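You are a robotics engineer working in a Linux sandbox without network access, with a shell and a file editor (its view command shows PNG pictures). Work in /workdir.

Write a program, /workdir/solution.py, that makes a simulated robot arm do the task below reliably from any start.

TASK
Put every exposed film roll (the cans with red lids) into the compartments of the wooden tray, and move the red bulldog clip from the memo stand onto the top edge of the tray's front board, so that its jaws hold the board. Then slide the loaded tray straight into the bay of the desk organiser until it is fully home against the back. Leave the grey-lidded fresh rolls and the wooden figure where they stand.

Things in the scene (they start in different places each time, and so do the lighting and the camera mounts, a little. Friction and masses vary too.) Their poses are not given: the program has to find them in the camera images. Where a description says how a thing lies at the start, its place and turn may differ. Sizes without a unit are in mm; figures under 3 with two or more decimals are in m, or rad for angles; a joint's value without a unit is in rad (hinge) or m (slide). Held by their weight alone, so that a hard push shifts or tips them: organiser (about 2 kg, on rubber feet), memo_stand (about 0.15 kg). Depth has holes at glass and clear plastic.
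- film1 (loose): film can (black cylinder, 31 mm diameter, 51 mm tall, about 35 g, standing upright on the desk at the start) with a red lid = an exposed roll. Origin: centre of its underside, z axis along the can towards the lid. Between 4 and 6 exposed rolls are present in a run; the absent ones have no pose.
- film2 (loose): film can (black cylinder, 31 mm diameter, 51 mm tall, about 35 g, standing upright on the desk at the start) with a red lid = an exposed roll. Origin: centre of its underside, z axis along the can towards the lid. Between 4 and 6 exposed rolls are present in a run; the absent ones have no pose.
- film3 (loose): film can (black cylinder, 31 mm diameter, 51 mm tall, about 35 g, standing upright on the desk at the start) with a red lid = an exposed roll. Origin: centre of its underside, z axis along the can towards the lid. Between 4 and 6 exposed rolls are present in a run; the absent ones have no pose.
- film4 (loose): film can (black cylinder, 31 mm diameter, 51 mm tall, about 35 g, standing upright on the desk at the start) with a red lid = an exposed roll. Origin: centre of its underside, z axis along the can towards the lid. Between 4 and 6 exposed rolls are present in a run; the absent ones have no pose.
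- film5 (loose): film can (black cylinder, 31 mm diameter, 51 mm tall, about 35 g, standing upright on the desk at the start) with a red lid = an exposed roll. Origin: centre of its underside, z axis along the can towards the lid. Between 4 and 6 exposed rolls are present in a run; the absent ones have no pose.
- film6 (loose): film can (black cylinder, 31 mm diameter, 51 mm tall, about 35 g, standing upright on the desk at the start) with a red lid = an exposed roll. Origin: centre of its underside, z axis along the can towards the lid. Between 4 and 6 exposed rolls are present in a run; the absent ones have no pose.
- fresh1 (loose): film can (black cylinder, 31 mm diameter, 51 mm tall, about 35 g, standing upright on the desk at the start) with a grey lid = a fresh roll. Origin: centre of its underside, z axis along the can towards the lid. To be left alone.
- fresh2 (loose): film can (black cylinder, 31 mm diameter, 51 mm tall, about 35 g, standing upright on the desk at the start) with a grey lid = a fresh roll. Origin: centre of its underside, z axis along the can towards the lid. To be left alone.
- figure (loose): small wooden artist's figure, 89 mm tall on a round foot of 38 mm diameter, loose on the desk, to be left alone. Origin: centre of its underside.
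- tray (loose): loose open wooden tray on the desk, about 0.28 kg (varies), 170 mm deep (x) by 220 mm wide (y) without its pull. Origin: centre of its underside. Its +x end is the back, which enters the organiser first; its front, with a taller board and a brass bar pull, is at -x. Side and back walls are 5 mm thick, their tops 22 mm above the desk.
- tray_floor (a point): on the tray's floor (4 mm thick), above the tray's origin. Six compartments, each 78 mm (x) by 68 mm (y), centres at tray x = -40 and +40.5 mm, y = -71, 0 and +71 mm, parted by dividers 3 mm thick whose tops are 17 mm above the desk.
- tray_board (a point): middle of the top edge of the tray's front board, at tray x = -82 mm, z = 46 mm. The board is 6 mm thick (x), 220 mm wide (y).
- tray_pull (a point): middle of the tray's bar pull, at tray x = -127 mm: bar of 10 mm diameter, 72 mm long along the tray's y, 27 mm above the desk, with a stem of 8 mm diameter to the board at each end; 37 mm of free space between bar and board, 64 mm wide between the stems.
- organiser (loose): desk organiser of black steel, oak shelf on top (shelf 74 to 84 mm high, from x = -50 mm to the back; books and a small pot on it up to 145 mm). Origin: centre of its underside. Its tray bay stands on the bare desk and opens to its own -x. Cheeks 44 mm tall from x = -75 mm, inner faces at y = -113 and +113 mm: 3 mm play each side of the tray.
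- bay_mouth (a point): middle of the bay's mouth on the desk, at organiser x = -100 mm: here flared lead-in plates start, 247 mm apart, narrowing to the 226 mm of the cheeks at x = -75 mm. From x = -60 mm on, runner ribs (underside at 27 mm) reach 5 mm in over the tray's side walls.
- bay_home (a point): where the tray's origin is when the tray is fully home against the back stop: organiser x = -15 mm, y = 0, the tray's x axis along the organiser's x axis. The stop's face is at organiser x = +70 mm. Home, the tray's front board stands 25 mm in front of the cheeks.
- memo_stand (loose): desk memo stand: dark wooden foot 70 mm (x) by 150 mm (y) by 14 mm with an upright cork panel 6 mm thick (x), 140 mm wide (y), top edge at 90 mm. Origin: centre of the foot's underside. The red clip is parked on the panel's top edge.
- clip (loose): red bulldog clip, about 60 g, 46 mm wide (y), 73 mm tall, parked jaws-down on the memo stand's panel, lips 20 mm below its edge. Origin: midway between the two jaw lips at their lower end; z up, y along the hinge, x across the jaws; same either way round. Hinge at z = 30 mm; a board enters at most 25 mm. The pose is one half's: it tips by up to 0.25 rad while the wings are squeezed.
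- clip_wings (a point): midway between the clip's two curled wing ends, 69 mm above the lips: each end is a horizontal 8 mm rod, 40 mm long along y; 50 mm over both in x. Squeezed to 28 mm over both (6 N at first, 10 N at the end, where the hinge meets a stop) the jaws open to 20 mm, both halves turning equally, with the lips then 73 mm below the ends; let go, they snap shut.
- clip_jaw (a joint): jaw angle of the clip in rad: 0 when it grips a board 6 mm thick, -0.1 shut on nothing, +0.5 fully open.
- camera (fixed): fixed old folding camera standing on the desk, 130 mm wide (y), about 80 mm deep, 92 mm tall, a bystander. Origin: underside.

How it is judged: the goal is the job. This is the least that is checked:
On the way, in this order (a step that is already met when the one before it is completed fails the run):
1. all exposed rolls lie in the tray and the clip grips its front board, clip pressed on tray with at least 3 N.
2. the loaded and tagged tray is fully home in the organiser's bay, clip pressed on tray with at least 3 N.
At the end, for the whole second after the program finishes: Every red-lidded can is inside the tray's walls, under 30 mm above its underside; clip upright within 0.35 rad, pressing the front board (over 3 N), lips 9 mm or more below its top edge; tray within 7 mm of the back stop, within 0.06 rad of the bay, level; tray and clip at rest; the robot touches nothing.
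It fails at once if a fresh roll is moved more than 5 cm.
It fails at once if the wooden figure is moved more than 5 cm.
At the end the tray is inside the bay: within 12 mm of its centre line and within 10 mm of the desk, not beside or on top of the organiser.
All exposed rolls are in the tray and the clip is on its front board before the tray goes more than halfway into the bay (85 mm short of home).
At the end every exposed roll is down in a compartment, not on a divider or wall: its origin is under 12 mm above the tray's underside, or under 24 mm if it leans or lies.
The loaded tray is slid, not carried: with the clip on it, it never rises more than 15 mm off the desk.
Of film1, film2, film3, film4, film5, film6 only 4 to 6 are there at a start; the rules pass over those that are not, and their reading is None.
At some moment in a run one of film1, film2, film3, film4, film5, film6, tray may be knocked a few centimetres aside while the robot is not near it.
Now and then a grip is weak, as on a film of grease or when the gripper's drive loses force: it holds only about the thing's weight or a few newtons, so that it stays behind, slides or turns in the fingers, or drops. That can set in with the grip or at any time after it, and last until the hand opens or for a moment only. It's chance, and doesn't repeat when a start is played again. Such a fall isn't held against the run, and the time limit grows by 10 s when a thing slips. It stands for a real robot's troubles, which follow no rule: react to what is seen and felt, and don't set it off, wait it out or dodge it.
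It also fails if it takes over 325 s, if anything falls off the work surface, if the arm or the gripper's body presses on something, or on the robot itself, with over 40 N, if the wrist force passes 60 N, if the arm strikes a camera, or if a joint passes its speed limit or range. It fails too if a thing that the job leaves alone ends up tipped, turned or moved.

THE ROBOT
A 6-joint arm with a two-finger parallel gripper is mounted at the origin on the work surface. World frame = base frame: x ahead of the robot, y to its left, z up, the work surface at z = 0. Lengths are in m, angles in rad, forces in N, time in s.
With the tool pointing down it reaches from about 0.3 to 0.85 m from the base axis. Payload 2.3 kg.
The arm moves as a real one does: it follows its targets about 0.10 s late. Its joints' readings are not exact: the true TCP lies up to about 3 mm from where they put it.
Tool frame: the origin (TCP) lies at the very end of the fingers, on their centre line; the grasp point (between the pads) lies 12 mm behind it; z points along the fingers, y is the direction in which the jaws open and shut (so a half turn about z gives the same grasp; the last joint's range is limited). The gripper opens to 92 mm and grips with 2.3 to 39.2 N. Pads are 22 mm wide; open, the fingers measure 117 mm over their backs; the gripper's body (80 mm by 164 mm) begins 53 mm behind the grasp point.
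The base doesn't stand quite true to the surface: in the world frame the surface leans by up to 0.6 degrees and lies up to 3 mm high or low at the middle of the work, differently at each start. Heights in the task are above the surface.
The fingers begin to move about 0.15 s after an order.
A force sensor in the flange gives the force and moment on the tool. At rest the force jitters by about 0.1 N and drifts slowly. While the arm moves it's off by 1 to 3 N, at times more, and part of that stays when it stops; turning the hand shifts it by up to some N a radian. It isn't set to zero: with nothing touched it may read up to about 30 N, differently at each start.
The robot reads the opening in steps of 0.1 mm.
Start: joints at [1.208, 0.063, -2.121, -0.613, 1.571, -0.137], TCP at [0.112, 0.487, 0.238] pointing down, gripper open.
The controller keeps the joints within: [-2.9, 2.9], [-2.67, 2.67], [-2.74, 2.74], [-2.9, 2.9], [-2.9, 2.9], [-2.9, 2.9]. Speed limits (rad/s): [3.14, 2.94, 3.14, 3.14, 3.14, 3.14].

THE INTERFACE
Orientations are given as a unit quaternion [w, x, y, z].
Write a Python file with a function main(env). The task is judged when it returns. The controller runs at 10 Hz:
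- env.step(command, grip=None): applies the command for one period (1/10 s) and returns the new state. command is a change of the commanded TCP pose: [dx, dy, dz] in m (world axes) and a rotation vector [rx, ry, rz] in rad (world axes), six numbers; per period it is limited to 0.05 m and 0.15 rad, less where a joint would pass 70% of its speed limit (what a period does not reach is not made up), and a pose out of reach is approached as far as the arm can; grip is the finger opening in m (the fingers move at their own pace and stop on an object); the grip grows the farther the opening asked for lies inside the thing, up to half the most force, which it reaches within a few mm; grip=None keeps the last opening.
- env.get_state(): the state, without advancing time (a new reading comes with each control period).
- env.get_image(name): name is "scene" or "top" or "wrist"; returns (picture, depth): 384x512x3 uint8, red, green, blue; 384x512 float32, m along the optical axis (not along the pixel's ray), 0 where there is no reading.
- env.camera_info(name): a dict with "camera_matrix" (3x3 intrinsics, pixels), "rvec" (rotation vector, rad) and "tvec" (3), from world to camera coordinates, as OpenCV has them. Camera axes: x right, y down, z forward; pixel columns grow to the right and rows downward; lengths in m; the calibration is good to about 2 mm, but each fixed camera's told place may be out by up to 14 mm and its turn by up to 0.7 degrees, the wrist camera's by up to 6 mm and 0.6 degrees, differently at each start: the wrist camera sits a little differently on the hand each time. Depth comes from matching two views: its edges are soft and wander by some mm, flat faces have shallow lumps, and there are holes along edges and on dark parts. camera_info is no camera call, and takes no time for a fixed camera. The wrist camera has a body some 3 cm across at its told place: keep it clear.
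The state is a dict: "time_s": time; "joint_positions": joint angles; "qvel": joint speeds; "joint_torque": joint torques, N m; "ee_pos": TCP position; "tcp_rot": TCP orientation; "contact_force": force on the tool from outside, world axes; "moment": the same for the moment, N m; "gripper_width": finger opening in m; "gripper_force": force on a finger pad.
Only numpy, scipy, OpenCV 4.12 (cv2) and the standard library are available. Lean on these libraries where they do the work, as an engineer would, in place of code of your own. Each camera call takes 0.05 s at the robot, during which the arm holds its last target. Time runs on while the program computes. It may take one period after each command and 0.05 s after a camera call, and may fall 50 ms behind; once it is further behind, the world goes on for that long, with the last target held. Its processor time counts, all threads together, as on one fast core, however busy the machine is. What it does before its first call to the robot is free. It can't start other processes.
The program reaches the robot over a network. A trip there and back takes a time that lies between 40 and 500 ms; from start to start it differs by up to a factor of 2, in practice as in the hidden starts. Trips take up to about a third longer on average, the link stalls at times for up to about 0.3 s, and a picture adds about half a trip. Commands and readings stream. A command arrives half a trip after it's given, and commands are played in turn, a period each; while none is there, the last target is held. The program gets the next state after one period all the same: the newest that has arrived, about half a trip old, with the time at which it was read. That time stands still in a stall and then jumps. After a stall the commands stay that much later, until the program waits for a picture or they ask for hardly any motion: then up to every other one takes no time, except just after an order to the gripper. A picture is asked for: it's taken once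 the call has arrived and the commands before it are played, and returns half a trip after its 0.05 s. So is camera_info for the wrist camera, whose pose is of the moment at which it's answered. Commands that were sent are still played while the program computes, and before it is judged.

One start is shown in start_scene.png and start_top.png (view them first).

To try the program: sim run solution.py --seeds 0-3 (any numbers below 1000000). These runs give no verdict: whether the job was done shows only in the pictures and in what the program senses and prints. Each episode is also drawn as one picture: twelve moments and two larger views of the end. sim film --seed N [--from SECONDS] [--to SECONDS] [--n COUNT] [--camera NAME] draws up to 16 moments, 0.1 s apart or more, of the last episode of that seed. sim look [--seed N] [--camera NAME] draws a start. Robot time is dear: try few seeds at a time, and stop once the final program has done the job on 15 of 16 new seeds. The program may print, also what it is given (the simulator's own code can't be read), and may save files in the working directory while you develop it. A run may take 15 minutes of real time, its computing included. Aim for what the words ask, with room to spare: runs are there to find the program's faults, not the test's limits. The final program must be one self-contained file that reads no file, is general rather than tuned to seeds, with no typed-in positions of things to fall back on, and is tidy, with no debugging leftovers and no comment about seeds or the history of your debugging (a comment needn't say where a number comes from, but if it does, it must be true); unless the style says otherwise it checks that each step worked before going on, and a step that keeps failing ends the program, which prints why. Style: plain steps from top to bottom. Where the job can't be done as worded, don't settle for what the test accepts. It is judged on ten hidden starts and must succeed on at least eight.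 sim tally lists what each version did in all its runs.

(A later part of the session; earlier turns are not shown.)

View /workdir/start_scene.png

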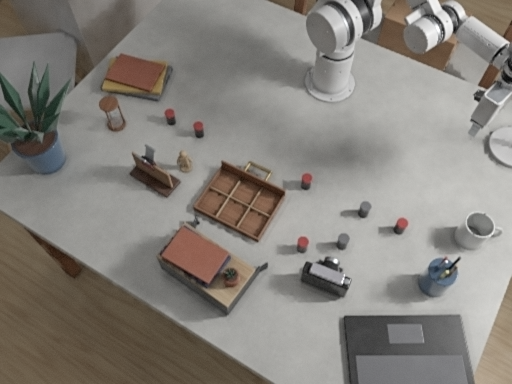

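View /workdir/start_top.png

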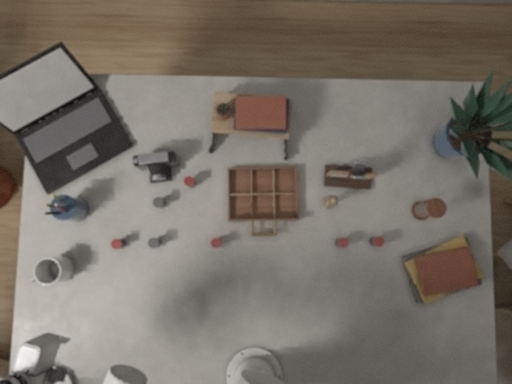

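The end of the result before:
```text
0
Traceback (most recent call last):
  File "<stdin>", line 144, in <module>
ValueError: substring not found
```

```bash
cd /workdir; cp solution.py old.py; cat > solution.py <<'E'
"""Load the exposed film rolls into the tray, clip its front board and slide it into the organiser.

The top camera finds things roughly; the wrist camera, calibrated on the tray, measures each one
just before it is handled. A pose is (x, y, yaw) on the desk. The hand works pointing down; its
yaw is the direction of the tool's x axis, the side on which the wrist camera sits.
"""
import itertools
from collections import namedtuple

import cv2
import numpy as np
from scipy import ndimage, optimize
from scipy.spatial import KDTree
from scipy.spatial.transform import Rotation

cv2.setNumThreads(1)
MM = 0.001
QUARTER = np.pi / 2
UP = np.array([0.0, 0.0, 1.0])

# Wooden outlines in their own frames, anticlockwise: (from x, y, to x, y, bottom z, top z).
TRAY_EDGES = MM * np.array([(-78, -110, 85, -110, 0, 22), (85, -110, 85, 110, 0, 22),
                            (85, 110, -78, 110, 0, 22), (-85, 110, -85, -110, 0, 46)])
SHELF_EDGES = MM * np.array([(-50, -118.5, 75, -118.5, 74, 84), (75, 118.5, -50, 118.5, 74, 84),
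                             (-50, 118.5, -50, -118.5, 74, 84)])
FOOT_EDGES = MM * np.array([(-35, -75, 35, -75, 0, 14), (35, -75, 35, 75, 0, 14),
                            (35, 75, -35, 75, 0, 14), (-35, 75, -35, -75, 0, 14)])
# Top edges of thin walls: (from x, y, to x, y, z).
TRAY_WALLS = MM * np.array([(-80, -110, -80, 110, 46), (81, -110, 81, 110, 22),
                            (-80, -106, 80, -106, 22), (-80, 106, 80, 106, 22), (0, -105, 0, 105, 17),
                            (-80, -35.5, 80, -35.5, 17), (-80, 35.5, 80, 35.5, 17)])
LEAD_INS = MM * np.array([(-100, 123.5, -75, 113, 35), (-100, -123.5, -75, -113, 35)])

TRAY_HALF = MM * np.array([85, 110])
TRAY_FLOOR = 4 * MM
COMPARTMENTS = MM * np.array([(40.5, 0), (40.5, 71), (40.5, -71), (-40, 0), (-40, 71), (-40, -71)])
COMPARTMENT_HALF = MM * np.array([39, 34])
BOARD_X, BOARD_TOP = -82 * MM, 46 * MM
PULL_X, PULL_Z = -127 * MM, 27 * MM
HOME_X = -15 * MM                # the tray's origin in the organiser's frame when it is home
STAGE_X = -195 * MM              # the same when it is lined up just outside the mouth
CREEP_X = HOME_X - 14 * MM       # the same where the last, slow stretch begins
ROLL_RADIUS, ROLL_HALF = 15.5 * MM, 25.5 * MM
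PANEL_TOP = 90 * MM
CLIP_TALL = 73 * MM
CLIP_Y = -76 * MM                # place on the board that leaves the hand room at the pull
WINGS_IN_HAND = 16 * MM          # from the TCP up to the top of the held wing ends
CLIP_HANG = 60 * MM              # from the TCP down to the lips of the squeezed clip
# Inner face of a finger: tool z, and how far it stands back from the pad.
FINGER_PROFILE = MM * np.array([(-66, -46, -30, -26, -22), (3.3, 6.6, 2.7, 2.4, 0.2)])

LOOK_Z = 0.185
KNOCK = 0.13                     # how far from its last place a thing is looked for
FIRM_GRIP = 15.0                 # N on a pad; a sound grip gives nearly 20
TRIES = 4

Roll = namedtuple("Roll", "centre axis")    # centre as (x, y, height), axis towards the lid


class Failure(Exception):
    """A step could not be done."""


# ---------------------------------------------------------------- geometry

def rot2(angle):
    return np.array([[np.cos(angle), -np.sin(angle)], [np.sin(angle), np.cos(angle)]])


def to_world(pose, xy):
    return np.asarray(xy) @ rot2(pose[2]).T + pose[:2]


def to_local(pose, xy):
    return (np.asarray(xy) - pose[:2]) @ rot2(pose[2])


def pose_in(frame, pose):
    return np.r_[to_local(frame, pose[:2]), pose[2] - frame[2]]


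def pose_from(frame, pose):
    return np.r_[to_world(frame, pose[:2]), pose[2] + frame[2]]


def box_distance(points, half):
    """Signed distance from points to a box about the origin."""
    beyond = np.abs(points) - half
    return np.linalg.norm(np.maximum(beyond, 0), axis=-1) + np.minimum(beyond.max(axis=-1), 0)


def tray_distance(tray, xy):
    """Signed distance to the rectangle round the tray and its pull."""
    return box_distance(to_local(tray, xy) + [0.024, 0], TRAY_HALF + [0.024, 0])


def wall_points(pose, walls):
    lines = np.vstack([np.linspace(wall[[0, 1, 4]], wall[[2, 3, 4]], 45) for wall in walls])
    return np.c_[to_world(pose, lines[:, :2]), lines[:, 2]]


def fit_line(x, y, tolerance):
    """Offset and slope of y over x, heedless of stray points."""
    return optimize.least_squares(lambda q: q[0] + q[1] * x - y, [np.median(y), 0],
                                  loss="cauchy", f_scale=tolerance).x


def tool_rotation(yaw, tilt):
    """Fingers down, then swung by `tilt` towards the camera's side."""
    return Rotation.from_euler("ZY", [yaw, -tilt]).as_matrix() @ np.diag([1.0, -1.0, -1.0])


def hand_clearance(obstacles, xy, height, yaw, opening):
    """Least distance from obstacles (x, y, height) to the hand as it comes straight down."""
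    local = np.c_[to_local(np.r_[xy, yaw], obstacles[:, :2]), obstacles[:, 2] - height]
    finger = opening / 2 + 6 * MM
    # Fingers, body and camera as tall boxes: middle, half sizes, height of the underside.
    parts = [(0, finger, 12 * MM, 6.5 * MM, 0), (0, -finger, 12 * MM, 6.5 * MM, 0),
             (0, 0, 40 * MM, 82 * MM, 65 * MM), (75 * MM, -22 * MM, 22 * MM, 22 * MM, 130 * MM)]
    return min(box_distance(local - [x, y, low + 1], [dx, dy, 1]).min(initial=1.0)
               for x, y, dx, dy, low in parts)


# ---------------------------------------------------------------- seeing

def camera_pose(info):
    rot = Rotation.from_rotvec(np.ravel(info["rvec"])).as_matrix().T
    return rot, -rot @ np.ravel(info["tvec"])


class View:
    """One picture as world points, heights above the desk and colours relative to the desk's."""

    def __init__(self, picture, matrix, rot, pos, is_robot):
        rgb, self.depth = picture
        self.matrix, self.rot, self.pos = matrix, rot, pos
        v, u = np.indices(self.depth.shape)
        rays = np.dstack([u, v, np.ones_like(u)]) @ (rot @ np.linalg.inv(matrix)).T
        self.points = rays * self.depth[..., None] + pos
        self.xy, z = self.points[..., :2], self.points[..., 2]
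        seen = (self.depth > 0) & (z > -0.05)
        self.robot = ndimage.maximum_filter(seen & is_robot(self.points), 11)
        self.valid = seen & ~self.robot
        jump = cv2.morphologyEx(cv2.medianBlur(self.depth, 3), cv2.MORPH_GRADIENT, np.ones((3, 3)))
        self.firm = seen & (jump < 0.022 * self.depth)      # not on a soft depth edge

        colour = rgb + np.float32(2)
        tint = colour[..., 0] / colour[..., 2]
        low = self.valid & (z < 0.03)
        grey = low & (tint < np.percentile(tint[low][::9], 20) + 0.08)
        r, g, b = np.moveaxis(colour / np.median(colour[grey][::9], axis=0), 2, 0)
        self.chroma = r - b
        self.warmth = (r - b) / (r + b)
        self.redness = 2 * (r - g) / (r + g) - self.warmth
        self.wood = self.warmth > 0.09
        self.red = (self.redness > 0.18) & (self.chroma > 0.14)

        desk = self.points[grey][::9]
        basis = np.c_[desk[:, :2], np.ones(len(desk))]
        error = desk[:, 2] - np.median(desk[:, 2])
        for limit in (10 * MM, 6 * MM, 4 * MM, 3 * MM):
            keep = np.abs(error) < limit
            self.plane = np.linalg.lstsq(basis[keep], desk[keep, 2], rcond=None)[0]
            error = desk[:, 2] - basis @ self.plane
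        self.height = z - self.desk_z(self.xy)
        self.bare = ~self.wood & (self.height < 0.02)

    def desk_z(self, xy):
        return xy @ self.plane[:2] + self.plane[2]

    def cloud(self, mask):
        """The masked pixels as (x, y, height)."""
        return np.c_[self.xy[mask], self.height[mask]]

    def project(self, xy, height):
        """Pixels and depths of the places at a height above the desk."""
        points = np.c_[xy, self.desk_z(xy)] + height * np.r_[-self.plane[:2], 1.0]
        seen = (points - self.pos) @ self.rot @ self.matrix.T
        return seen[:, :2] / seen[:, 2:], seen[:, 2]


def match_rectangle(view, inside, outside, half_size, guess, reach, turn):
    """Pose near the guess of a rectangle filled with `inside` pixels and ringed by `outside` ones."""
    cell, rim = 4 * MM, 16 * MM
    half = int((np.hypot(*half_size) + rim) / cell)
    n = int(reach / cell) + half
    side = 2 * n + 1
    index = np.round((view.xy - guess[:2]) / cell).astype(int) + n
    use = view.valid & np.all((index >= 0) & (index < side), axis=2)
    flat = index[use] @ [side, 1]
    votes = np.bincount(flat, 1.0 * inside[use] - outside[use], side ** 2)
    votes = votes / np.maximum(np.bincount(flat, None, side ** 2), 1)
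    votes = votes.reshape(side, side).astype(np.float32)
    grid = np.dstack(np.mgrid[-half:half + 1, -half:half + 1]) * cell
    best, pose = 0.4, None
    for yaw in guess[2] + np.arange(-turn, turn + 0.01, 0.05):
        beyond = box_distance(grid @ rot2(yaw), half_size)
        body, ring = beyond < 0, (beyond >= 0) & (beyond < rim)
        template = (body / body.sum() - ring / ring.sum()).astype(np.float32)
        score = cv2.matchTemplate(votes, template, cv2.TM_CCORR)
        peak = np.unravel_index(score.argmax(), score.shape)
        if score[peak] > best:
            best, pose = score[peak], np.r_[guess[:2] + (np.array(peak) + half - n) * cell, yaw]
    return pose


def rough_tray(view, guess, reach, turn):
    return match_rectangle(view, view.wood & (view.height < 0.06), view.bare, TRAY_HALF, guess, reach, turn)


def rough_organiser(view, guess, reach, turn):
    shelf = match_rectangle(view, view.height > 0.065, view.height < 0.04, (62.5 * MM, 118.5 * MM),
                            guess, reach, turn)
    return None if shelf is None else pose_from(shelf, [-12.5 * MM, 0, 0])


def rough_stand(view, guess, reach, turn, free=True):
    foot_or_panel = (view.height < 0.028) | (np.abs(view.height - 0.08) < 0.02)
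    return match_rectangle(view, view.wood & foot_or_panel & free, view.bare, (35 * MM, 75 * MM),
                           guess, reach, turn)


def trace_edge(view, pose, edge, span):
    """World points where wood gives way to grey within `span` of a model edge, and its line."""
    start, end, (bottom, top) = edge[:2], edge[2:4], edge[4:]
    length = np.linalg.norm(end - start)
    normal = rot2(-QUARTER) @ (end - start) / length
    level = normal @ start
    z = bottom if to_local(pose, view.pos[:2]) @ normal > level else top
    line = np.linspace(start, end, int(length / (3 * MM)))[1:-1]
    offsets = np.arange(-span - 2 * MM, span + 4.1 * MM, 0.25 * MM)
    probes = to_world(pose, line[:, None] + offsets[:, None] * normal)
    pixels, distance = view.project(probes.reshape(-1, 2), z)

    def sample(image, order):
        values = ndimage.map_coordinates(image, pixels.T[::-1], order=order, output=float)
        return values.reshape(len(line), -1)

    depth = sample(view.depth, 0)
    hidden = (depth > 0) & (depth < distance.reshape(depth.shape) - 12 * MM - 1.3 * (top - z))
    clear = ndimage.minimum_filter1d((sample(~view.robot, 0) > 0) & ~hidden, 17, axis=1)
    grey_beyond = np.abs(sample(view.warmth, 1)[:, 24:]) < 0.08
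    drop = -ndimage.gaussian_filter1d(sample(view.chroma, 1), 4, axis=1, order=1)
    drop = (drop * clear)[:, 8:-16] * grey_beyond
    found = probes[np.arange(len(line)), drop.argmax(axis=1) + 8][drop.max(axis=1) > 0.003]
    return np.c_[found, np.tile(np.r_[normal, level], (len(found), 1))]


def fit_outline(view, edges, pose):
    """Refine a rough pose on the wooden outline; None if too little of it agrees."""
    if pose is None:
        return None
    for span in (20 * MM, 6 * MM, 3 * MM):
        traced = np.vstack([trace_edge(view, pose, edge, span) for edge in edges])
        if len(traced) < 20:
            return None
        found, normals, levels = traced[:, :2], traced[:, 2:4], traced[:, 4]
        fit = optimize.least_squares(lambda p: (to_local(p, found) * normals).sum(axis=1) - levels,
                                     pose, loss="cauchy", f_scale=span / 4)
        pose = fit.x
    support = np.abs(normals[np.abs(fit.fun) < 2 * MM]).sum(axis=0)
    return pose if support.min() >= 8 else None


def fit_front(view, guess):
    """The tray's pose from its front board and pull alone, for when the shelf hides the rest."""
    wood = view.valid & view.firm & view.wood & (view.redness < 0.15)
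    local, height = to_local(guess, view.xy[wood]), view.height[wood]
    near = box_distance(local + [0.1, 0], [0.11, 0.1]) < 0
    x, y = local[near & (np.abs(height - BOARD_TOP) < 2.5 * MM)].T
    if len(x) < 100:
        return None
    offset, slope = fit_line(y, x, 3 * MM)
    tray = pose_from(np.array([offset, 0, -np.arctan(slope)]), [-BOARD_X, 0, 0])
    x, y = to_local(tray, local[np.abs(height - PULL_Z - 3 * MM) < 4 * MM]).T
    bar = y[(np.abs(x - PULL_X) < 0.012) & (np.abs(y) < 0.11)]
    if len(bar) < 100:
        return None
    return pose_from(guess, pose_from(tray, [0, np.percentile(bar, [3, 97]).mean(), 0]))


def follow_shelf(view, organiser):
    """The organiser's pose, moved along its x axis to where the shelf's front edge is now seen."""
    local = to_local(organiser, view.xy)
    top = view.valid & (np.abs(view.height - 84 * MM) < 8 * MM)
    x, y = local[top & (box_distance(local - [-0.04, 0.025], [0.025, 0.075]) < 0)].T
    if len(x) < 200:
        return organiser
    strips = ((y + 0.1) / (5 * MM)).astype(int)
    edge = np.median(ndimage.minimum(x, strips, np.unique(strips))) - 1.3 * MM    # depth rounds it off
    return pose_from(organiser, [edge + 50 * MM, 0, 0])


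def blobs(mask, least, most):
    """The connected parts of a mask whose pixel counts lie within limits."""
    labels, _ = ndimage.label(mask)
    sizes = np.bincount(labels.ravel())
    return [labels == k for k in range(1, len(sizes)) if least <= sizes[k] <= most]


def red_spots(view):
    """Places of red lids in a view from the top."""
    red = view.valid & (view.redness > 0.14) & (np.linalg.norm(view.xy, axis=2) < 0.9)
    lids = [view.cloud(blob) for blob in blobs(red, 25, 170)]
    return [np.median(lid[:, :2], axis=0) for lid in lids if 0.025 < np.median(lid[:, 2]) < 0.07]


def new_spots(view, bystanders):
    """Places of dark can-sized things, other than bystanders, in a view from the top."""
    height = cv2.blur(np.where(view.valid, view.height, 0), (3, 3))
    radius = np.linalg.norm(view.xy, axis=2)
    new = view.valid & ~view.wood & (height > 15 * MM) & (height < 0.07) & (radius > 0.23) & (radius < 0.85)
    new[new] = bystanders.query(view.xy[new])[0] > 12 * MM
    return [np.median(view.xy[blob], axis=0) for blob in blobs(new, 25, 400)]


def standing_centre(points):
    """Centre of the standing can of which these points are the top; None if they are no level disc."""
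    top = points[np.abs(points[:, 2] - np.median(points[:, 2])) < 2.5 * MM]
    if len(top) < 0.7 * len(points):
        return None
    narrow, wide = np.linalg.eigvalsh(np.cov(top[:, :2].T))
    return top.mean(axis=0) - ROLL_HALF * UP if narrow > (5.5 * MM) ** 2 and wide < (11 * MM) ** 2 else None


def fit_roll(lid, body):
    """A can, standing, leaning or lying, from points on its lid and on its body."""
    centre = standing_centre(lid)
    if centre is not None:
        return Roll(centre, UP)
    middle = lid.mean(axis=0)
    body = body[np.linalg.norm(body - middle, axis=1) < 0.06]
    lid, body = lid[::len(lid) // 60 + 1], body[::len(body) // 150 + 1]

    def misfit(q):
        axis = q[3:] / np.linalg.norm(q[3:])
        gaps = [[MM * (np.linalg.norm(q[3:]) - 1)]]
        for points, shift, half in ((lid, ROLL_HALF - 4 * MM, 4 * MM), (body, 0, ROLL_HALF)):
            along = (points - q[:3]) @ axis
            radial = np.linalg.norm(np.cross(points - q[:3], axis), axis=1)
            gaps.append(box_distance(np.c_[along - shift, radial], [half, ROLL_RADIUS]))
        return np.concatenate(gaps)

    axes = [np.r_[np.cos(a), np.sin(a), 0] for a in np.arange(6) * np.pi / 3] + [UP]
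    starts = [np.r_[middle - 0.022 * axis - 0.01 * (1 - axis[2]) * UP, axis] for axis in axes]
    fits = [optimize.least_squares(misfit, start, loss="cauchy", f_scale=1.5 * MM, max_nfev=25,
                                   x_scale=[0.01] * 3 + [0.4] * 3) for start in starts]
    q = min(fits, key=lambda fit: fit.cost).x
    return Roll(q[:3], q[3:] / np.linalg.norm(q[3:]))


def find_rolls(view, tray, clipped):
    """The red-lidded cans in a wrist view; the clip, once it is on the tray, is red too."""
    usable = view.valid & view.firm & (view.height > 8 * MM)
    red = usable & view.red
    if clipped:
        red &= box_distance(to_local(tray, view.xy) - [BOARD_X, CLIP_Y], [16 * MM, 30 * MM]) > 0
    body = view.cloud(usable & ~view.wood)
    rolls = []
    for patch in sorted((view.cloud(blob) for blob in blobs(red, 40, 9000)), key=len, reverse=True):
        middle = np.median(patch, axis=0)
        lid = patch[np.linalg.norm(patch - middle, axis=1) < 0.024]
        if len(lid) > 0.8 * len(patch) and middle[2] < 0.075:
            roll = fit_roll(lid, body)
            apart = all(np.linalg.norm(roll.centre - other.centre) > 0.025 for other in rolls)
            if apart and roll.centre[2] > 10 * MM:
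                rolls.append(roll)
    return rolls


def find_upturned(view, bystanders):
    """Cans that stand on their lids in a wrist view: tops that are neither red nor a bystander's."""
    tops = view.valid & view.firm & ~view.red & (view.height > 48.5 * MM) & (view.height < 0.075)
    centres = [standing_centre(view.cloud(blob)) for blob in blobs(tops, 300, 4000)]
    return [Roll(centre, -UP) for centre in centres
            if centre is not None and bystanders.query(centre[:2])[0] > 12 * MM]


def compartment_of(roll, tray):
    """Index of the compartment in which a can is properly down, or None."""
    base, lid = roll.centre - ROLL_HALF * roll.axis, roll.centre + ROLL_HALF * roll.axis
    index = np.linalg.norm(COMPARTMENTS - to_local(tray, roll.centre[:2]), axis=1).argmin()
    within = np.abs(to_local(tray, [base[:2], lid[:2]]) - COMPARTMENTS[index]) < COMPARTMENT_HALF + 2 * MM
    down = base[2] < (9 * MM if roll.axis[2] > 0.9 else 22.5 * MM)
    return index if within.all() and down else None


def find_wings(view, board, top):
    """Middle of the clip's wing ends (x, y, height of their tops) over a board, or None."""
    local = to_local(board, view.xy)
    over = view.valid & view.firm & (box_distance(local, [0.04, 0.125]) < 0)
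    over &= (view.height > top + 0.04) & (view.height < top + 0.075)
    rods = []
    for side in (-1, 1):
        wing = over & (side * local[..., 0] > 8 * MM)
        if wing.sum() < 100:
            return None
        crest = np.percentile(view.height[wing], 85)
        rod = local[wing & (view.height > crest - 3 * MM)]
        rods.append([np.median(rod[:, 0]), np.percentile(rod[:, 1], [3, 97]).mean(), crest])
    if abs(rods[1][0] - rods[0][0] - 42 * MM) > 7 * MM:
        return None
    middle = np.mean(rods, axis=0)
    return np.r_[to_world(board, middle[:2]), middle[2]]


# ---------------------------------------------------------------- the robot

class Robot:
    """The arm's commanded pose, its gripper, its cameras and what it knows of the desk."""

    def __init__(self, env):
        self.env = env
        self.state = env.get_state()
        self.adopt_reading()
        self.tilt = 0.0
        self.park_pos, self.park_yaw = self.pos, self.yaw
        self.top_info = env.camera_info("top")
        self.top_shift = np.zeros(2)            # correction to the top camera's told place
        info = env.camera_info("wrist")
        self.matrix = np.asarray(info["camera_matrix"])
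        rot, pos = camera_pose(info)
        self.eye_rot, self.eye_pos = self.rot.T @ rot, self.rot.T @ (pos - self.pos)
        self.plane = np.zeros(3)                # the desk: z = plane . (x, y, 1)
        self.obstacles = np.zeros((0, 3))       # (x, y, height)
        self.bystanders = None                  # tree of the places of all that is to be left alone

    def say(self, text):
        print(f"{self.state['time_s']:6.1f} s  {text}")

    @property
    def width(self):
        return self.state["gripper_width"]

    @property
    def grip_is_firm(self):
        return self.state["gripper_force"] > FIRM_GRIP

    @property
    def force(self):
        """Force reading in the tool's axes, in which its offset stays nearly constant."""
        return self.read_rotation().T @ self.state["contact_force"]

    def read_rotation(self):
        return Rotation.from_quat(self.state["tcp_rot"], scalar_first=True).as_matrix()

    def adopt_reading(self):
        """Take the pose that the arm reports as the commanded one; only when at rest and free."""
        self.pos, self.rot = np.array(self.state["ee_pos"]), self.read_rotation()
        self.yaw = np.arctan2(self.rot[1, 0], self.rot[0, 0])

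    def above(self, xy, height):
        return np.r_[xy, self.plane @ np.r_[xy, 1] + height]

    @staticmethod
    def can_turn_to(xy, yaw):
        """Whether the last joint stays well within its range."""
        return abs(yaw - np.arctan2(xy[1], xy[0]) + 0.15) < 2.55 and abs(yaw) < 2.9

    def step(self, pos, yaw, grip=None):
        rot = tool_rotation(yaw, self.tilt)
        turn = Rotation.from_matrix(rot @ self.rot.T).as_rotvec()
        self.state = self.env.step(np.r_[pos - self.pos, turn], grip)
        self.pos, self.rot, self.yaw = pos, rot, yaw

    def hold(self, periods, grip=None):
        for _ in range(periods):
            self.step(self.pos, self.yaw, grip)

    def settle(self):
        for _ in range(15):
            self.hold(1)
            there = np.linalg.norm(self.state["ee_pos"] - self.pos) < 2.5 * MM
            if there and np.abs(self.state["qvel"]).max() < 0.015:
                return

    def mean_force(self, periods=3):
        readings = []
        for _ in range(periods):
            self.hold(1)
            readings.append(self.force)
        return np.mean(readings, axis=0)

    def follow(self, path, distance, turn, speed, stop=None):
        """Ease along path(0..1) -> (x, y, z, yaw); False if `stop` cut the move short."""
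        seconds = max(1.5 * distance / speed, 1.5 * turn / 1.3, 2 * np.sqrt(distance), 0.2)
        for u in np.linspace(0, 1, int(np.ceil(10 * seconds)) + 1)[1:]:
            point = path(u * u * (3 - 2 * u))
            self.step(point[:3], point[3])
            if stop is not None and stop():
                return False
        return True

    def move(self, pos, speed=0.25, stop=None):
        start, end = np.r_[self.pos, self.yaw], np.r_[pos, self.yaw]
        return self.follow(lambda u: start + u * (end - start), np.linalg.norm(end - start), 0, speed, stop)

    def rise(self, height):
        self.move(self.above(self.pos[:2], height))

    def tilt_to(self, angle):
        for tilt in np.linspace(self.tilt, angle, 16)[1:]:
            self.tilt = tilt
            self.hold(1)

    def lower(self, xy, height, slow=20 * MM):
        """Come straight down, slowly at the end; False if the hand meets something."""
        self.move(self.above(xy, height + slow))
        self.settle()
        free = self.mean_force(2)

        def blocked():
            return free[2] - self.force[2] > 7

        if self.move(self.above(xy, height), 0.04, blocked):
            self.settle()
            if not blocked():
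                return True
        self.move(self.state["ee_pos"] + 2 * MM * UP)
        return False

    def travel(self, xy, height, yaw, hang=0.0):
        """Swing round the base to above xy, over the obstacles; a load hangs below the TCP."""
        start, end = (np.r_[np.hypot(*p[:2]), np.arctan2(p[1], p[0])] for p in (self.pos, xy))

        def ground(u):
            radius, bearing = start + u * (end - start)
            return radius * np.array([np.cos(bearing), np.sin(bearing)])

        track = np.array([ground(u) for u in np.linspace(0, 1, 30)])
        gap = KDTree(track).query(self.obstacles[:, :2])[0]
        under_fingers, under_body = (self.obstacles[gap < r, 2].max(initial=0.06) for r in (0.075, 0.125))
        safe = max(under_fingers + hang + 0.025, under_body - 0.04)
        if self.pos[2] < self.above(self.pos[:2], safe)[2]:
            self.rise(safe)
        z0, z1, yaw0 = self.pos[2], self.above(xy, max(safe, height))[2], self.yaw
        length = np.hypot(np.linalg.norm(np.diff(track, axis=0), axis=1).sum(), z1 - z0)
        turn = max(abs(yaw - yaw0), 0.75 * abs(yaw - yaw0 - end[1] + start[1]))
        self.follow(lambda u: np.r_[ground(u), z0 + u * (z1 - z0), yaw0 + u * (yaw - yaw0)], length, turn, 0.35)

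    def grip(self, width):
        """Order an opening and wait until the fingers have stopped."""
        before = self.width
        self.hold(3, width)
        history = [self.state]
        for waited in range(30):
            self.hold(1)
            if self.state["time_s"] > history[-1]["time_s"]:
                history.append(self.state)
            started = abs(self.width - before) > 2 * MM or waited > 10
            still = len(history) > 2 and abs(self.width - history[-3]["gripper_width"]) < 0.4 * MM
            if abs(self.width - width) < 1 * MM or (started and still):
                return

    def squeeze(self, width, opening):
        """Close on a thing, and open and close anew if the grip feels weak; whether it is firm."""
        for _ in range(3):
            self.grip(width)
            if self.grip_is_firm or self.width < width + 2 * MM:
                break
            self.say("the grip is weak; taking a new one")
            self.grip(opening)
        return self.grip_is_firm

    def look(self, hang=0.0):
        """A wrist view from rest; the hand and its load are not valid in it."""
        self.settle()
        picture = self.env.get_image("wrist")
        self.state = self.env.get_state()
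        self.adopt_reading()

        def is_robot(points):
            near = np.linalg.norm(points[..., :2] - self.pos[:2], axis=2) < 0.04
            return self.pos[2] - points[..., 2] < 8 * MM + hang * near

        view = View(picture, self.matrix, self.rot @ self.eye_rot, self.pos + self.rot @ self.eye_pos, is_robot)
        self.plane = view.plane
        return view

    def look_from(self, frame, x, y, yaw, height=LOOK_Z, hang=0.0):
        pose = pose_from(frame, [x, y, yaw])
        self.travel(pose[:2], height, pose[2], hang)
        return self.look(hang)

    def survey(self):
        """A view from the top camera with the arm parked aside."""
        if np.linalg.norm(self.pos - self.park_pos) > 0.01:
            self.travel(self.park_pos[:2], self.park_pos[2], self.park_yaw)
            self.settle()
        arm = np.r_[self.park_pos[:2] / 2, np.arctan2(self.park_pos[1], self.park_pos[0])]
        half = np.linalg.norm(self.park_pos[:2]) / 2 + 0.13, 0.15

        def is_robot(points):
            return (box_distance(to_local(arm, points[..., :2]), half) < 0) & (points[..., 2] > 0.12)

        rot, pos = camera_pose(self.top_info)
        return View(self.env.get_image("top"), np.asarray(self.top_info["camera_matrix"]), rot,
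                    pos + np.r_[self.top_shift, 0], is_robot)

    def map_obstacles(self, view, tray):
        """Remember all that stands on the desk within reach, other than the tray and its rolls."""
        radius = np.linalg.norm(view.xy, axis=2)
        raised = (cv2.blur(view.height, (3, 3)) > 15 * MM) | view.wood
        off_tray = (tray_distance(tray, view.xy) > 12 * MM) | (view.height > 0.075)
        self.obstacles = view.cloud(view.valid & raised & off_tray & (radius > 0.2) & (radius < 0.95))[::2]

    def forget(self, xy, radius=0.032, above=-1.0):
        gone = (np.linalg.norm(self.obstacles[:, :2] - xy, axis=1) < radius) & (self.obstacles[:, 2] > above)
        self.obstacles = self.obstacles[~gone]

    def best_yaw(self, obstacles, xy, height, yaws, opening):
        """Of the given yaws, one with room for the hand and little turning; also that room."""
        near = obstacles[np.linalg.norm(obstacles[:, :2] - xy, axis=1) < 0.14]
        options = [(yaw, hand_clearance(near, xy, height, yaw, opening))
                   for yaw in yaws if self.can_turn_to(xy, yaw)]
        return max(options, key=lambda o: min(o[1], 18 * MM) - 2 * MM * abs(o[0] - self.yaw))


# ---------------------------------------------------------------- step 1: find things

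def find_layout(robot):
    """Places of the exposed rolls and rough poses of tray, organiser and memo stand, from the top."""
    view = robot.survey()
    ahead = np.array([0.55, 0, 0])          # middle of the arm's reach
    tray = rough_tray(view, ahead, 0.35, 1.2)
    organiser = rough_organiser(view, ahead, 0.4, 1.2)
    if tray is None or organiser is None:
        raise Failure("the tray or the organiser is not to be seen")
    free = tray_distance(tray, view.xy) > 0.01
    free &= box_distance(to_local(organiser, view.xy), [0.1, 0.14]) > 0
    stand = rough_stand(view, ahead, 0.5, QUARTER, free)
    if stand is None:
        raise Failure("the memo stand is not to be seen")
    robot.map_obstacles(view, tray)
    spots = red_spots(view)
    if not spots:
        raise Failure("no exposed roll is to be seen")
    robot.say(f"{len(spots)} exposed rolls on the desk")
    return np.array(spots), tray, organiser, stand


def see_tray(robot, guess, x, y, yaw, height=LOOK_Z, hang=0.0):
    """Measure the tray from a place given in its own frame, following it if it has moved."""
    for attempt in range(TRIES):
        view = robot.look_from(guess, x, y, yaw, height + 0.03 * attempt, hang)
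        rough = rough_tray(view, guess, KNOCK, 0.6)
        tray = fit_outline(view, TRAY_EDGES, rough)
        if tray is not None and np.linalg.norm(tray[:2] - guess[:2]) < 0.035:
            return view, tray
        robot.say("the tray is not where it was; looking again")
        guess = guess if rough is None else rough
    raise Failure("the tray's outline cannot be measured")


def camera_height_error(robot, view):
    """How far the wrist camera sits from its told place along the tool's axis, by the fingers."""
    points = (view.points[view.firm] - robot.pos) @ robot.rot
    points = points[(np.abs(points[:, 2] + 0.039) < 0.027) & (np.abs(points[:, 0] + 0.001) < 0.006)]

    def misfit(q):
        inner = np.interp(points[:, 2] + q[1], *FINGER_PROFILE)
        return np.abs(points[:, 1] + q[0]) - robot.width / 2 - inner

    return optimize.least_squares(misfit, [0, 0], loss="cauchy", f_scale=0.7 * MM, x_scale=MM).x[1]


def calibrate(robot, tray):
    """Correct the wrist camera's pose so that views of the tray from all sides agree."""
    for _ in range(TRIES):
        sights = []
        for x, yaw in ((-0.085, QUARTER), (0.035, QUARTER), (-0.01, 0), (0, -QUARTER)):
            view, tray = see_tray(robot, tray, x, 0, yaw, 0.17)
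            corners = to_world(tray, TRAY_EDGES[:, :2])
            in_camera = (np.c_[corners, view.desk_z(corners)] - view.pos) @ view.rot
            sights.append((robot.rot, robot.pos, in_camera @ robot.eye_rot.T))

        def spread(q):
            turn, eye = Rotation.from_rotvec(q[:3]), robot.eye_pos + [q[3], q[4], 0]
            world = np.array([(turn.apply(seen) + eye) @ rot.T + pos for rot, pos, seen in sights])
            return (world - world.mean(axis=0)).ravel()

        fit = optimize.least_squares(spread, np.zeros(5))
        if np.abs(fit.fun).max() < 1.5 * MM:
            robot.eye_rot = Rotation.from_rotvec(fit.x[:3]).as_matrix() @ robot.eye_rot
            robot.eye_pos = robot.eye_pos + [fit.x[3], fit.x[4], 0]
            robot.eye_pos[2] += camera_height_error(robot, robot.look())
            return tray
        robot.say("the views of the tray disagree; calibrating again")
    raise Failure("the wrist camera cannot be calibrated")


def see_organiser(robot, guess):
    """Measure the organiser from both sides of its shelf."""
    for attempt in range(TRIES):
        poses = []
        for yaw in (-QUARTER, QUARTER):
            view = robot.look_from(guess, -0.07, 0, yaw, 0.19 + 0.015 * attempt)
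            poses.append(fit_outline(view, SHELF_EDGES, rough_organiser(view, guess, 0.06, 0.2)))
        if all(pose is not None for pose in poses) and np.all(np.ptp(poses, axis=0) < [4 * MM, 4 * MM, 0.015]):
            return np.mean(poses, axis=0)
        robot.say("the views of the organiser disagree; looking again")
    raise Failure("the organiser cannot be measured")


# ---------------------------------------------------------------- step 2: the rolls

def see_roll(robot, spot, tray, clipped):
    """A view from above the loose exposed roll nearest to a place, and that roll or None."""
    for _ in range(2):
        yaw = robot.yaw if robot.can_turn_to(spot, robot.yaw) else 0.0
        view = robot.look_from(np.r_[spot, yaw], -0.01, 0, 0)
        rolls = [roll for roll in find_rolls(view, tray, clipped) if compartment_of(roll, tray) is None]
        rolls += [roll for roll in find_upturned(view, robot.bystanders)
                  if np.linalg.norm(roll.centre[:2] - spot) < 0.03]
        gaps = [np.linalg.norm(roll.centre[:2] - spot) for roll in rolls]
        if min(gaps, default=KNOCK) >= KNOCK:
            return view, None
        roll = rolls[np.argmin(gaps)]
        if min(gaps) < 0.035:
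            robot.forget(spot)
            break
        robot.say("the roll is not where it was; looking again")
        spot = roll.centre[:2]
    return view, roll


def pick_roll(robot, spot, tray, clipped):
    """Grasp and lift the exposed roll nearest to a place; that roll, or None if it did not work."""
    view, roll = see_roll(robot, spot, tray, clipped)
    if roll is None:
        robot.say("no exposed roll at that place")
        return None
    xy = roll.centre[:2]
    robot.forget(xy)
    around = view.cloud(view.valid & view.firm & (view.height > 8 * MM))[::4]
    along = np.clip((around - roll.centre) @ roll.axis, -ROLL_HALF, ROLL_HALF)
    around = around[np.linalg.norm(around - roll.centre - along[:, None] * roll.axis, axis=1) > 22 * MM]
    obstacles = np.vstack([around, robot.obstacles, wall_points(tray, TRAY_WALLS)])

    standing = abs(roll.axis[2]) > 0.95
    if standing:
        yaws, rises = robot.yaw + np.arange(-12, 13) * np.pi / 12, (7 * MM, 12 * MM)
    else:
        yaws, rises = np.arctan2(roll.axis[1], roll.axis[0]) + np.pi * np.arange(-1, 2), (-10 * MM, -4 * MM)
    for rise, opening in itertools.product(rises, (58 * MM, 48 * MM, 41 * MM)):
        height = roll.centre[2] + rise
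        yaw, room = robot.best_yaw(obstacles, xy, height, yaws, opening)
        if room > 4 * MM:
            break
    if room < -2 * MM:
        robot.say("no room for the hand at that roll")
        return None

    robot.hold(1, opening)
    robot.travel(xy, 0.1, yaw)
    if robot.lower(xy, height, 24 * MM if standing else 30 * MM):
        if robot.squeeze(20 * MM, opening) and 27 * MM < robot.width < 37 * MM:
            robot.rise(height + 0.04)
            return roll
        robot.grip(opening)
    robot.say("missed the roll")
    robot.rise(0.12)
    return None


def held_roll(robot, view):
    """The can in the hand, its centre relative to the TCP in level axes along the hand's; or None."""
    if robot.width < 27 * MM:
        return None
    tcp_height = robot.pos[2] - view.desk_z(robot.pos[:2])
    local = np.dstack([to_local(np.r_[robot.pos[:2], robot.yaw], view.xy), view.height - tcp_height])
    between = view.firm & (box_distance(local, [0.05, robot.width / 2 - 1 * MM, 0.055]) < 0)
    lid = local[between & view.red]
    if len(lid) < 25:
        return Roll(10 * MM * UP, np.array([-1.0, 0, 0]))       # lying, lid out of sight
    return fit_roll(lid, local[between & ~view.wood])


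def place_roll(robot, tray, taken):
    """Set the held roll into a free compartment; the tray's pose and whether that worked."""
    side = np.clip(np.round((robot.yaw - tray[2]) / QUARTER), -1, 1) * QUARTER
    view, tray = see_tray(robot, tray, 0, 0, side, 0.135, hang=0.045)
    roll = held_roll(robot, view)
    if roll is None:
        robot.say("the roll slipped out of the hand")
        return tray, False
    raised = view.cloud(view.valid & view.firm & (view.height > 26 * MM))[::4]
    filled = [(box_distance(to_local(tray, raised[:, :2]) - middle, COMPARTMENT_HALF - 8 * MM) < 0).sum() > 15
              for middle in COMPARTMENTS]
    seat = min(range(len(COMPARTMENTS)), key=lambda k: (k in taken, filled[k]))
    middle = to_world(tray, COMPARTMENTS[seat])
    lowest = roll.centre[2] - ROLL_HALF * abs(roll.axis[2]) - ROLL_RADIUS * np.linalg.norm(roll.axis[:2])
    height, opening = TRAY_FLOOR + 1.5 * MM - lowest, robot.width + 9 * MM
    obstacles = np.vstack([raised, robot.obstacles, wall_points(tray, TRAY_WALLS)])
    yaw, _ = robot.best_yaw(obstacles, middle, height, tray[2] + QUARTER * np.arange(-2, 3), opening)
    xy = middle - rot2(yaw) @ [roll.centre[0], 0]

    robot.travel(xy, 0.115, yaw, hang=0.03)
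    placed = robot.lower(xy, height) and robot.width > 27 * MM
    robot.grip(opening)
    robot.rise(0.11)
    if placed:
        taken.add(seat)
    else:
        robot.say("the roll was not set down cleanly")
    return tray, placed


def bare_place(robot, tray):
    """A roomy place on the desk between the robot and the tray."""
    def room(xy):
        nearest = np.linalg.norm(robot.obstacles[:, :2] - xy, axis=1).min()
        return min(nearest, tray_distance(tray, xy) + 0.03, 0.15) - 0.05 * np.linalg.norm(xy - tray[:2])

    return max((rot2(bearing) @ [radius, 0] for radius in (0.32, 0.35, 0.38)
                for bearing in np.linspace(-1, 1, 21)), key=room)


def lay_down(robot, tray):
    """Let the held, upturned roll fall on its side by releasing it aslant just above the desk."""
    xy = bare_place(robot, tray)
    robot.travel(xy, 0.14, np.arctan2(xy[1], xy[0]) + np.copysign(QUARTER, robot.yaw), hang=0.045)
    robot.tilt_to(0.8)
    robot.move(robot.above(xy, 0.042), 0.15)
    robot.settle()
    robot.grip(0.055)
    robot.rise(0.14)
    robot.tilt_to(0.0)


def inspect_tray(robot, tray, yaw, clipped):
    """The tray's pose, the compartments with a roll down in them, and the places of rolls that are not."""
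    robot.hold(1, 0.092)
    view, tray = see_tray(robot, tray, *rot2(yaw) @ [-0.03, 0.015], yaw, 0.225)
    rolls = find_rolls(view, tray, clipped) + find_upturned(view, robot.bystanders)
    rolls = [roll for roll in rolls if tray_distance(tray, roll.centre[:2]) < 0.01]
    seats = [compartment_of(roll, tray) for roll in rolls]
    astray = [roll.centre[:2] for roll, seat in zip(rolls, seats) if seat is None]
    return tray, [seat for seat in seats if seat is not None], astray


def load_rolls(robot, tray, spots, count, clipped=False):
    """Fetch rolls, beginning at the given places, until `count` are seen down in compartments."""
    seats = []
    for attempt in range(2 * TRIES):
        taken, placed = set(seats), True
        while len(spots) and placed:
            spot, *spots = sorted(spots, key=lambda xy: np.linalg.norm(xy - robot.pos[:2]))
            roll = pick_roll(robot, spot, tray, clipped)
            if roll is not None and roll.axis[2] < -0.95:
                robot.say("that roll is upside down; laying it on its side")
                lay_down(robot, tray)
                placed = False
            elif roll is not None:
                tray, placed = place_roll(robot, tray, taken)

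        view = robot.survey()
        rough = rough_tray(view, tray, KNOCK, 0.6)
        tray = tray if rough is None else rough
        robot.map_obstacles(view, tray)
        tray, seats, spots = inspect_tray(robot, tray, 0.0 if attempt % 2 else QUARTER, clipped)
        lost = new_spots(view, robot.bystanders) if len(seats) < count else []
        for spot in red_spots(view) + lost:
            outside = box_distance(to_local(tray, spot), TRAY_HALF) > 12 * MM
            if outside and all(np.linalg.norm(spot - other) > 0.035 for other in spots):
                spots.append(spot)
        robot.say(f"{len(seats)} rolls down in the tray, {len(spots)} to fetch")
        if not spots and len(seats) >= count:
            return tray
    raise Failure("not all exposed rolls could be brought into compartments")


# ---------------------------------------------------------------- step 3: the clip

def clip_is_open(robot):
    return 25.5 * MM < robot.width < 32 * MM


def clip_holds_board(robot):
    return 47 * MM < robot.width < 52.5 * MM


def see_parked_clip(robot, stand):
    """The wing ends of the clip on the memo stand, and the hand's yaw for grasping them."""
    robot.hold(1, 0.07)
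    side = QUARTER if robot.can_turn_to(stand, stand[2] + QUARTER) else -QUARTER
    for attempt in range(TRIES):
        view = robot.look_from(stand, 0, -0.01 * np.sign(side), side, 0.22 + 0.015 * attempt)
        rough = rough_stand(view, stand, 0.05, 0.3)
        stand = stand if rough is None else rough
        found = fit_outline(view, FOOT_EDGES, rough)
        wings = None if found is None else find_wings(view, found, PANEL_TOP)
        if wings is not None:
            view = robot.look_from(np.r_[wings[:2], found[2] + side], -0.04, 0.022, 0, 0.18)
            wings = find_wings(view, found, PANEL_TOP)
        if wings is not None:
            return wings, found[2] + side
    raise Failure("the clip is not to be seen on the memo stand")


def squeeze_wings(robot):
    """Close on the wing ends, rising as the lips move away from them."""
    robot.hold(2, 22 * MM)
    robot.move(robot.pos + 3 * MM * UP)
    robot.grip(22 * MM)


def take_clip(robot, wings, yaw):
    """Squeeze the clip open and lift it off its board; False if it stays behind."""
    def left_behind():
        return robot.width < 25.5 * MM or clip_holds_board(robot)

    xy, height = wings[:2], wings[2] - WINGS_IN_HAND - 1 * MM
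    robot.travel(xy, wings[2] + 0.025, yaw)
    if robot.lower(xy, height):
        robot.grip(54 * MM)
        squeeze_wings(robot)
        if clip_is_open(robot) and robot.grip_is_firm:
            robot.move(robot.above(xy, height + 0.036), 0.04, left_behind)
            robot.settle()
            if not left_behind():
                robot.forget(xy, 0.05, above=PANEL_TOP)
                return True
    robot.say("the clip did not come off")
    robot.grip(0.07)
    robot.rise(wings[2] + 0.05)
    return False


def clip_slip(robot, view):
    """How far the held clip has slid down in the fingers, and how far it has turned."""
    x, y, z = ((view.points[view.firm] - robot.pos) @ robot.rot).T
    rods = (np.abs(x) < 0.025) & (np.abs(y) < robot.width / 2 - 2 * MM) & (z > -0.028) & (z < 0.002)
    if robot.width < 25.5 * MM or rods.sum() < 50:
        raise Failure("the clip has fallen out of the hand")
    offset, slope = fit_line(x[rods], z[rods], 1 * MM)
    return offset + WINGS_IN_HAND, slope


def regrip_clip(robot, tray, hang):
    """Stand the clip's lips on the desk, ease the fingers off and close them anew."""
    xy = bare_place(robot, tray)
    robot.travel(xy, 0.13, robot.yaw, hang=0.07)
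    robot.lower(xy, hang - (4 * MM if robot.width > 0.04 else 0))
    robot.grip(58 * MM)
    robot.move(robot.above(xy, CLIP_HANG - 3 * MM))
    robot.settle()
    squeeze_wings(robot)
    robot.rise(0.14)


def put_clip(robot, tray):
    """Lower the open clip over the tray's front board and let it snap shut; the tray's pose."""
    side = np.copysign(QUARTER, robot.yaw - tray[2])
    for _ in range(TRIES):
        view, tray = see_tray(robot, tray, BOARD_X, CLIP_Y, side, 0.15, hang=0.075)
        slid, turned = clip_slip(robot, view)
        if not clip_is_open(robot) or slid > 7 * MM or abs(turned) > 0.1:
            robot.say("the clip has slipped in the fingers")
            regrip_clip(robot, tray, CLIP_HANG + slid)
            continue
        xy, height = to_world(tray, [BOARD_X, CLIP_Y]), BOARD_TOP + CLIP_HANG + slid
        robot.travel(xy, 0.14, tray[2] + side, hang=CLIP_HANG)
        robot.move(robot.above(xy, height + 8 * MM))
        robot.settle()
        down = clip_is_open(robot) and robot.lower(xy, height - 20 * MM, 28 * MM)
        if down or clip_holds_board(robot):
            robot.hold(1, 0.066)
            robot.move(robot.pos - 3 * MM * UP)         # the lips draw up as the wings spread
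            robot.grip(0.066)
            robot.rise(0.15)
            return tray
        robot.say("the clip did not go onto the board")
        robot.rise(0.15)
    raise Failure("the clip cannot be brought onto the board")


def move_clip(robot, stand, tray):
    """Take the clip from the memo stand to the tray, and see that it sits deep on the board."""
    if not any(take_clip(robot, *see_parked_clip(robot, stand)) for _ in range(TRIES)):
        raise Failure("the clip cannot be taken off the memo stand")
    tray = put_clip(robot, tray)
    for _ in range(TRIES):
        robot.hold(1, 0.07)
        view, tray = see_tray(robot, tray, BOARD_X - 0.015, CLIP_Y + 0.01, QUARTER)
        wings = find_wings(view, pose_from(tray, [BOARD_X, 0, 0]), BOARD_TOP)
        if wings is None:
            raise Failure("the clip is not on the tray's front board")
        depth = BOARD_TOP + CLIP_TALL - wings[2]
        robot.say(f"the clip's lips are {depth / MM:.0f} mm below the board's edge")
        if depth > 12 * MM and to_local(tray, wings[:2])[1] < CLIP_Y + 7 * MM:
            return tray
        if take_clip(robot, wings, tray[2] + QUARTER):
            tray = put_clip(robot, tray)
    raise Failure("the clip does not sit well on the board")


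# ---------------------------------------------------------------- step 4: the tray

def plan_slide(robot, tray, organiser):
    """Tray poses leading to just outside the bay's mouth, as clear of other things as may be."""
    obstacles = np.vstack([robot.obstacles, wall_points(organiser, LEAD_INS)[::3]])
    points = to_local(organiser, obstacles[:, :2])
    start = pose_in(organiser, tray)
    points = points[np.linalg.norm(points - [STAGE_X - 0.03, start[1] / 2], axis=1) < 0.3]
    points = np.unique(np.round(points / (4 * MM)), axis=0) * 4 * MM

    def room(pose):
        return box_distance(to_local(pose, points), TRAY_HALF).min(initial=1.0)

    def merit(route):
        poses = np.vstack([np.linspace(a, b, 7)[1:] for a, b in zip(route, route[1:])])
        length = np.linalg.norm(np.diff(route, axis=0) * [1, 1, 0.13], axis=1).sum()
        return min(min(map(room, poses)), 12 * MM) - 0.02 * length

    routes = []
    for back, short, shifted, turned in itertools.product((0, 0.025, 0.05, 0.09), (0, 0.02),
                                                          (0, 0.5, 1), (0, 0.5, 1)):
        via = [min(start[0], STAGE_X) - back, start[1] * (1 - shifted), start[2] * (1 - turned)]
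        routes.append(np.array([start, via, [STAGE_X - short, 0, 0]]))
    return [pose_from(organiser, pose) for pose in max(routes, key=merit)[1:]]


def take_pull(robot, tray):
    """Grasp the middle of the tray's bar pull, one finger on each side of the bar."""
    xy = to_world(tray, [PULL_X, 0])
    robot.hold(1, 28 * MM)
    robot.travel(xy, 0.125, tray[2] + QUARTER)
    if robot.lower(xy, PULL_Z - 12 * MM, 25 * MM) and robot.squeeze(0.0, 28 * MM) and robot.width < 13 * MM:
        return True
    robot.say("missed the pull")
    return False


def held_tray(robot):
    return pose_from(np.r_[robot.pos[:2], robot.yaw - QUARTER], [-PULL_X, 0, 0])


def slide(robot, goal, free, limit):
    """Slide the held tray to a pose; False if it takes over `limit` newtons or twists in the fingers."""
    start, loads = held_tray(robot), [0.0]

    def path(u):
        pose = start + u * (goal - start)
        return np.r_[robot.above(to_world(pose, [PULL_X, 0]), PULL_Z - 12 * MM), pose[2] + QUARTER]

    def trouble():
        loads.append(np.linalg.norm((robot.force - free)[:2]))
        return min(loads[-2:]) > limit or not 7 * MM < robot.width < 12 * MM

    return robot.follow(path, np.linalg.norm((goal - start) * [1, 1, 0.13]), 0, 0.045, trouble)


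def press_home(robot, organiser, free):
    """Creep the last stretch until the back is felt.

    The organiser's low rear feet stand 6 mm into the bay's corners. Bearing down on the pull
    tips the tray's back edge up, under the runner ribs, far enough to pass over them.
    """
    robot.settle()
    for _ in range(40):
        robot.step(robot.pos - 0.2 * MM * UP, robot.yaw)
        if free[2] - robot.force[2] > 21:
            break
    robot.hold(5)
    ahead = np.r_[rot2(organiser[2])[:, 0], 0]
    start, sliding = robot.state["ee_pos"], [free[1] - robot.force[1]]
    while pose_in(organiser, held_tray(robot))[0] < HOME_X + 1 * MM:
        robot.step(robot.pos + 0.25 * MM * ahead, robot.yaw)
        push = free[1] - robot.force[1]
        if (robot.state["ee_pos"] - start) @ ahead < 2 * MM:
            sliding.append(push)
        elif push > np.mean(sliding[-6:]) + 3.5:
            break


def stow_tray(robot, tray, organiser):
    """Line the tray up with the bay, slide it in and see that it is home."""
    for _ in range(2 * TRIES):
        x, y, yaw = pose_in(organiser, tray)
        robot.say(f"tray {(HOME_X - x) / MM:.1f} mm short of home, {y / MM:.1f} mm aside, turned {yaw:.3f} rad")
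        lined_up = abs(y) < 5 * MM and abs(yaw) < 0.035
        if lined_up and HOME_X - x < 3 * MM:
            return tray
        if lined_up:
            route = [pose_from(organiser, [stop, 0, 0]) for stop in (np.clip(x, STAGE_X, CREEP_X), CREEP_X)]
        else:
            route = plan_slide(robot, tray, organiser)
        if take_pull(robot, tray):
            free = robot.mean_force()
            if not all(slide(robot, goal, free, 7.0 if lined_up else 10.0) for goal in route):
                robot.say("the tray jammed or twisted in the fingers")
            elif lined_up:
                press_home(robot, organiser, free)
            robot.settle()
            tray = held_tray(robot)
        robot.grip(28 * MM)
        robot.rise(0.125)

        if pose_in(organiser, tray)[0] < -0.16:
            _, tray = see_tray(robot, tray, -0.07, 0, QUARTER)
        else:
            view = robot.look_from(tray, -0.075, -0.02, QUARTER, 0.19)
            tray, organiser = fit_front(view, tray), follow_shelf(view, organiser)
            if tray is None:
                raise Failure("the tray's front is not to be seen at the bay")
    raise Failure("the tray cannot be brought home")


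def check_clip(robot, tray):
    """See that the clip still sits deep on the board of the stowed tray."""
    robot.grip(0.07)
    view = robot.look_from(tray, -0.09, -0.05, QUARTER, 0.19)
    wings = find_wings(view, pose_from(tray, [BOARD_X, 0, 0]), BOARD_TOP)
    if wings is None or BOARD_TOP + CLIP_TALL - wings[2] < 10 * MM:
        raise Failure("the clip is no longer seated on the board")


def main(env):
    robot = Robot(env)
    try:
        # 1. Find things, calibrate the wrist camera and bring the top camera into line with it.
        spots, tray, rough, stand = find_layout(robot)
        tray = calibrate(robot, tray)
        organiser = see_organiser(robot, rough)
        robot.top_shift = organiser[:2] - rough[:2]
        for places in (spots, stand[:2], robot.obstacles[:, :2]):
            places += robot.top_shift
        places = robot.obstacles[:, :2]
        robot.bystanders = KDTree(places[KDTree(spots).query(places)[0] > 0.032])

        # 2. Put the exposed rolls into the tray.
        loaded = load_rolls(robot, tray, spots, len(spots))

        # 3. Move the clip onto the front board.
        tray = move_clip(robot, stand, loaded)
        if np.linalg.norm(tray[:2] - loaded[:2]) > 8 * MM:
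            robot.say("the tray has been knocked; checking the rolls again")
            tray = load_rolls(robot, tray, [], len(spots), clipped=True)
            robot.forget(to_world(tray, [BOARD_X, CLIP_Y]), 0.06, above=0.03)

        # 4. Slide the tray home.
        tray = stow_tray(robot, tray, organiser)
        check_clip(robot, tray)
        robot.say("done")
    except Failure as reason:
        robot.say(f"stopped: {reason}")
E
cat > t13.py <<'E'
from lg import *
import glob
for f in sorted(glob.glob('d/r_*.pkl')):
    L=pickle.load(open(f,'rb'))
    class E:
        k=0
        def get_state(_):return pickle.load(open('d/fix0.pkl','rb'))['s']
        def camera_info(_,n):return L['top']
        def get_image(s,n):return L['ims'][s.k]['im']
    e=E();r=Robot(e);spots,tray,o,st=find_layout(r);p=r.obstacles[:,:2];B=KDTree(p[KDTree(spots).query(p)[0]>.032]);out=[]
    for k,m in enumerate(L['ims']):
        if m['name']=='top' and k: e.k=k;out.append((k,'top',np.round(new_spots(r.survey(),B),2).tolist()))
        elif 'tcp' in m:
            u=find_upturned(view(L,k),B)
            if u: out.append((k,[np.round(x.centre,3).tolist() for x in u]))
    print(f,out)
print(tool_rotation(0,.8))
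E
python3 t13.py | grep -v exposed
```

```text
d/r_28fe7a.pkl [(10, 'top', [[0.46, 0.16], [0.43, -0.07]]), (19, 'top', [[0.58, -0.02], [0.5, -0.06], [0.46, 0.01]]), (25, 'top', [[0.58, -0.02], [0.5, -0.06], [0.46, 0.02]]), (31, 'top', [[0.58, -0.01], [0.5, -0.06], [0.44, -0.05], [0.43, -0.07]]), (36, 'top', [[0.66, -0.05]])]
d/r_461e63.pkl []
d/r_52da67.pkl [(18, 'top', [[0.73, 0.41], [0.49, 0.09]])]
d/r_7292dc.pkl [(16, 'top', [])]
d/r_a96779.pkl [(18, 'top', []), (24, 'top', []), (30, 'top', []), (35, 'top', [])]
d/r_b79343.pkl [(10, 'top', [[0.36, 0.16]]), (14, 'top', [[0.39, 0.17]]), (19, 'top', [[0.53, -0.07]]), (27, 'top', [[0.53, -0.07], [0.52, 0.05]])]
d/r_ba47c5.pkl [(18, 'top', [])]
d/r_ccd24c.pkl [(18, 'top', [])]
d/r_ec054d.pkl []
d/r_f14f85.pkl [(19, 'top', [[0.61, 0.57]])]
d/r_f3b133.pkl [(13, 'top', [[0.59, -0.14]]), (21, 'top', [[0.59, -0.14], [0.5, 0.0], [0.47, -0.16]]), (22, [[0.504, 0.01, 0.029]]), (24, [[0.502, 0.009, 0.029]]), (25, 'top', [[0.59, -0.14], [0.5, 0.0], [0.47, -0.14]]), (26, [[0.503, 0.011, 0.029]]), (27, 'top', [[0.59, -0.14], [0.5, 0.0], [0.47, -0.14], [0.46, 0.02]]), (28, [[0.504, 0.01, 0.029]]), (29, 'top', [[0.59, -0.14], [0.5, 0.0], [0.46, -0.07]]), (30, [[0.503, 0.011, 0.03]]), (31, 'top', [[0.59, -0.15], [0.5, 0.0]]), (32, [[0.504, 0.01, 0.029]]), (33, 'top', [[0.59, -0.14], [0.5, 0.0], [0.47, -0.15]])]
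[[ 0.6967  0.      0.7174]
 [ 0.     -1.      0.    ]
 [ 0.7174  0.     -0.6967]]
```

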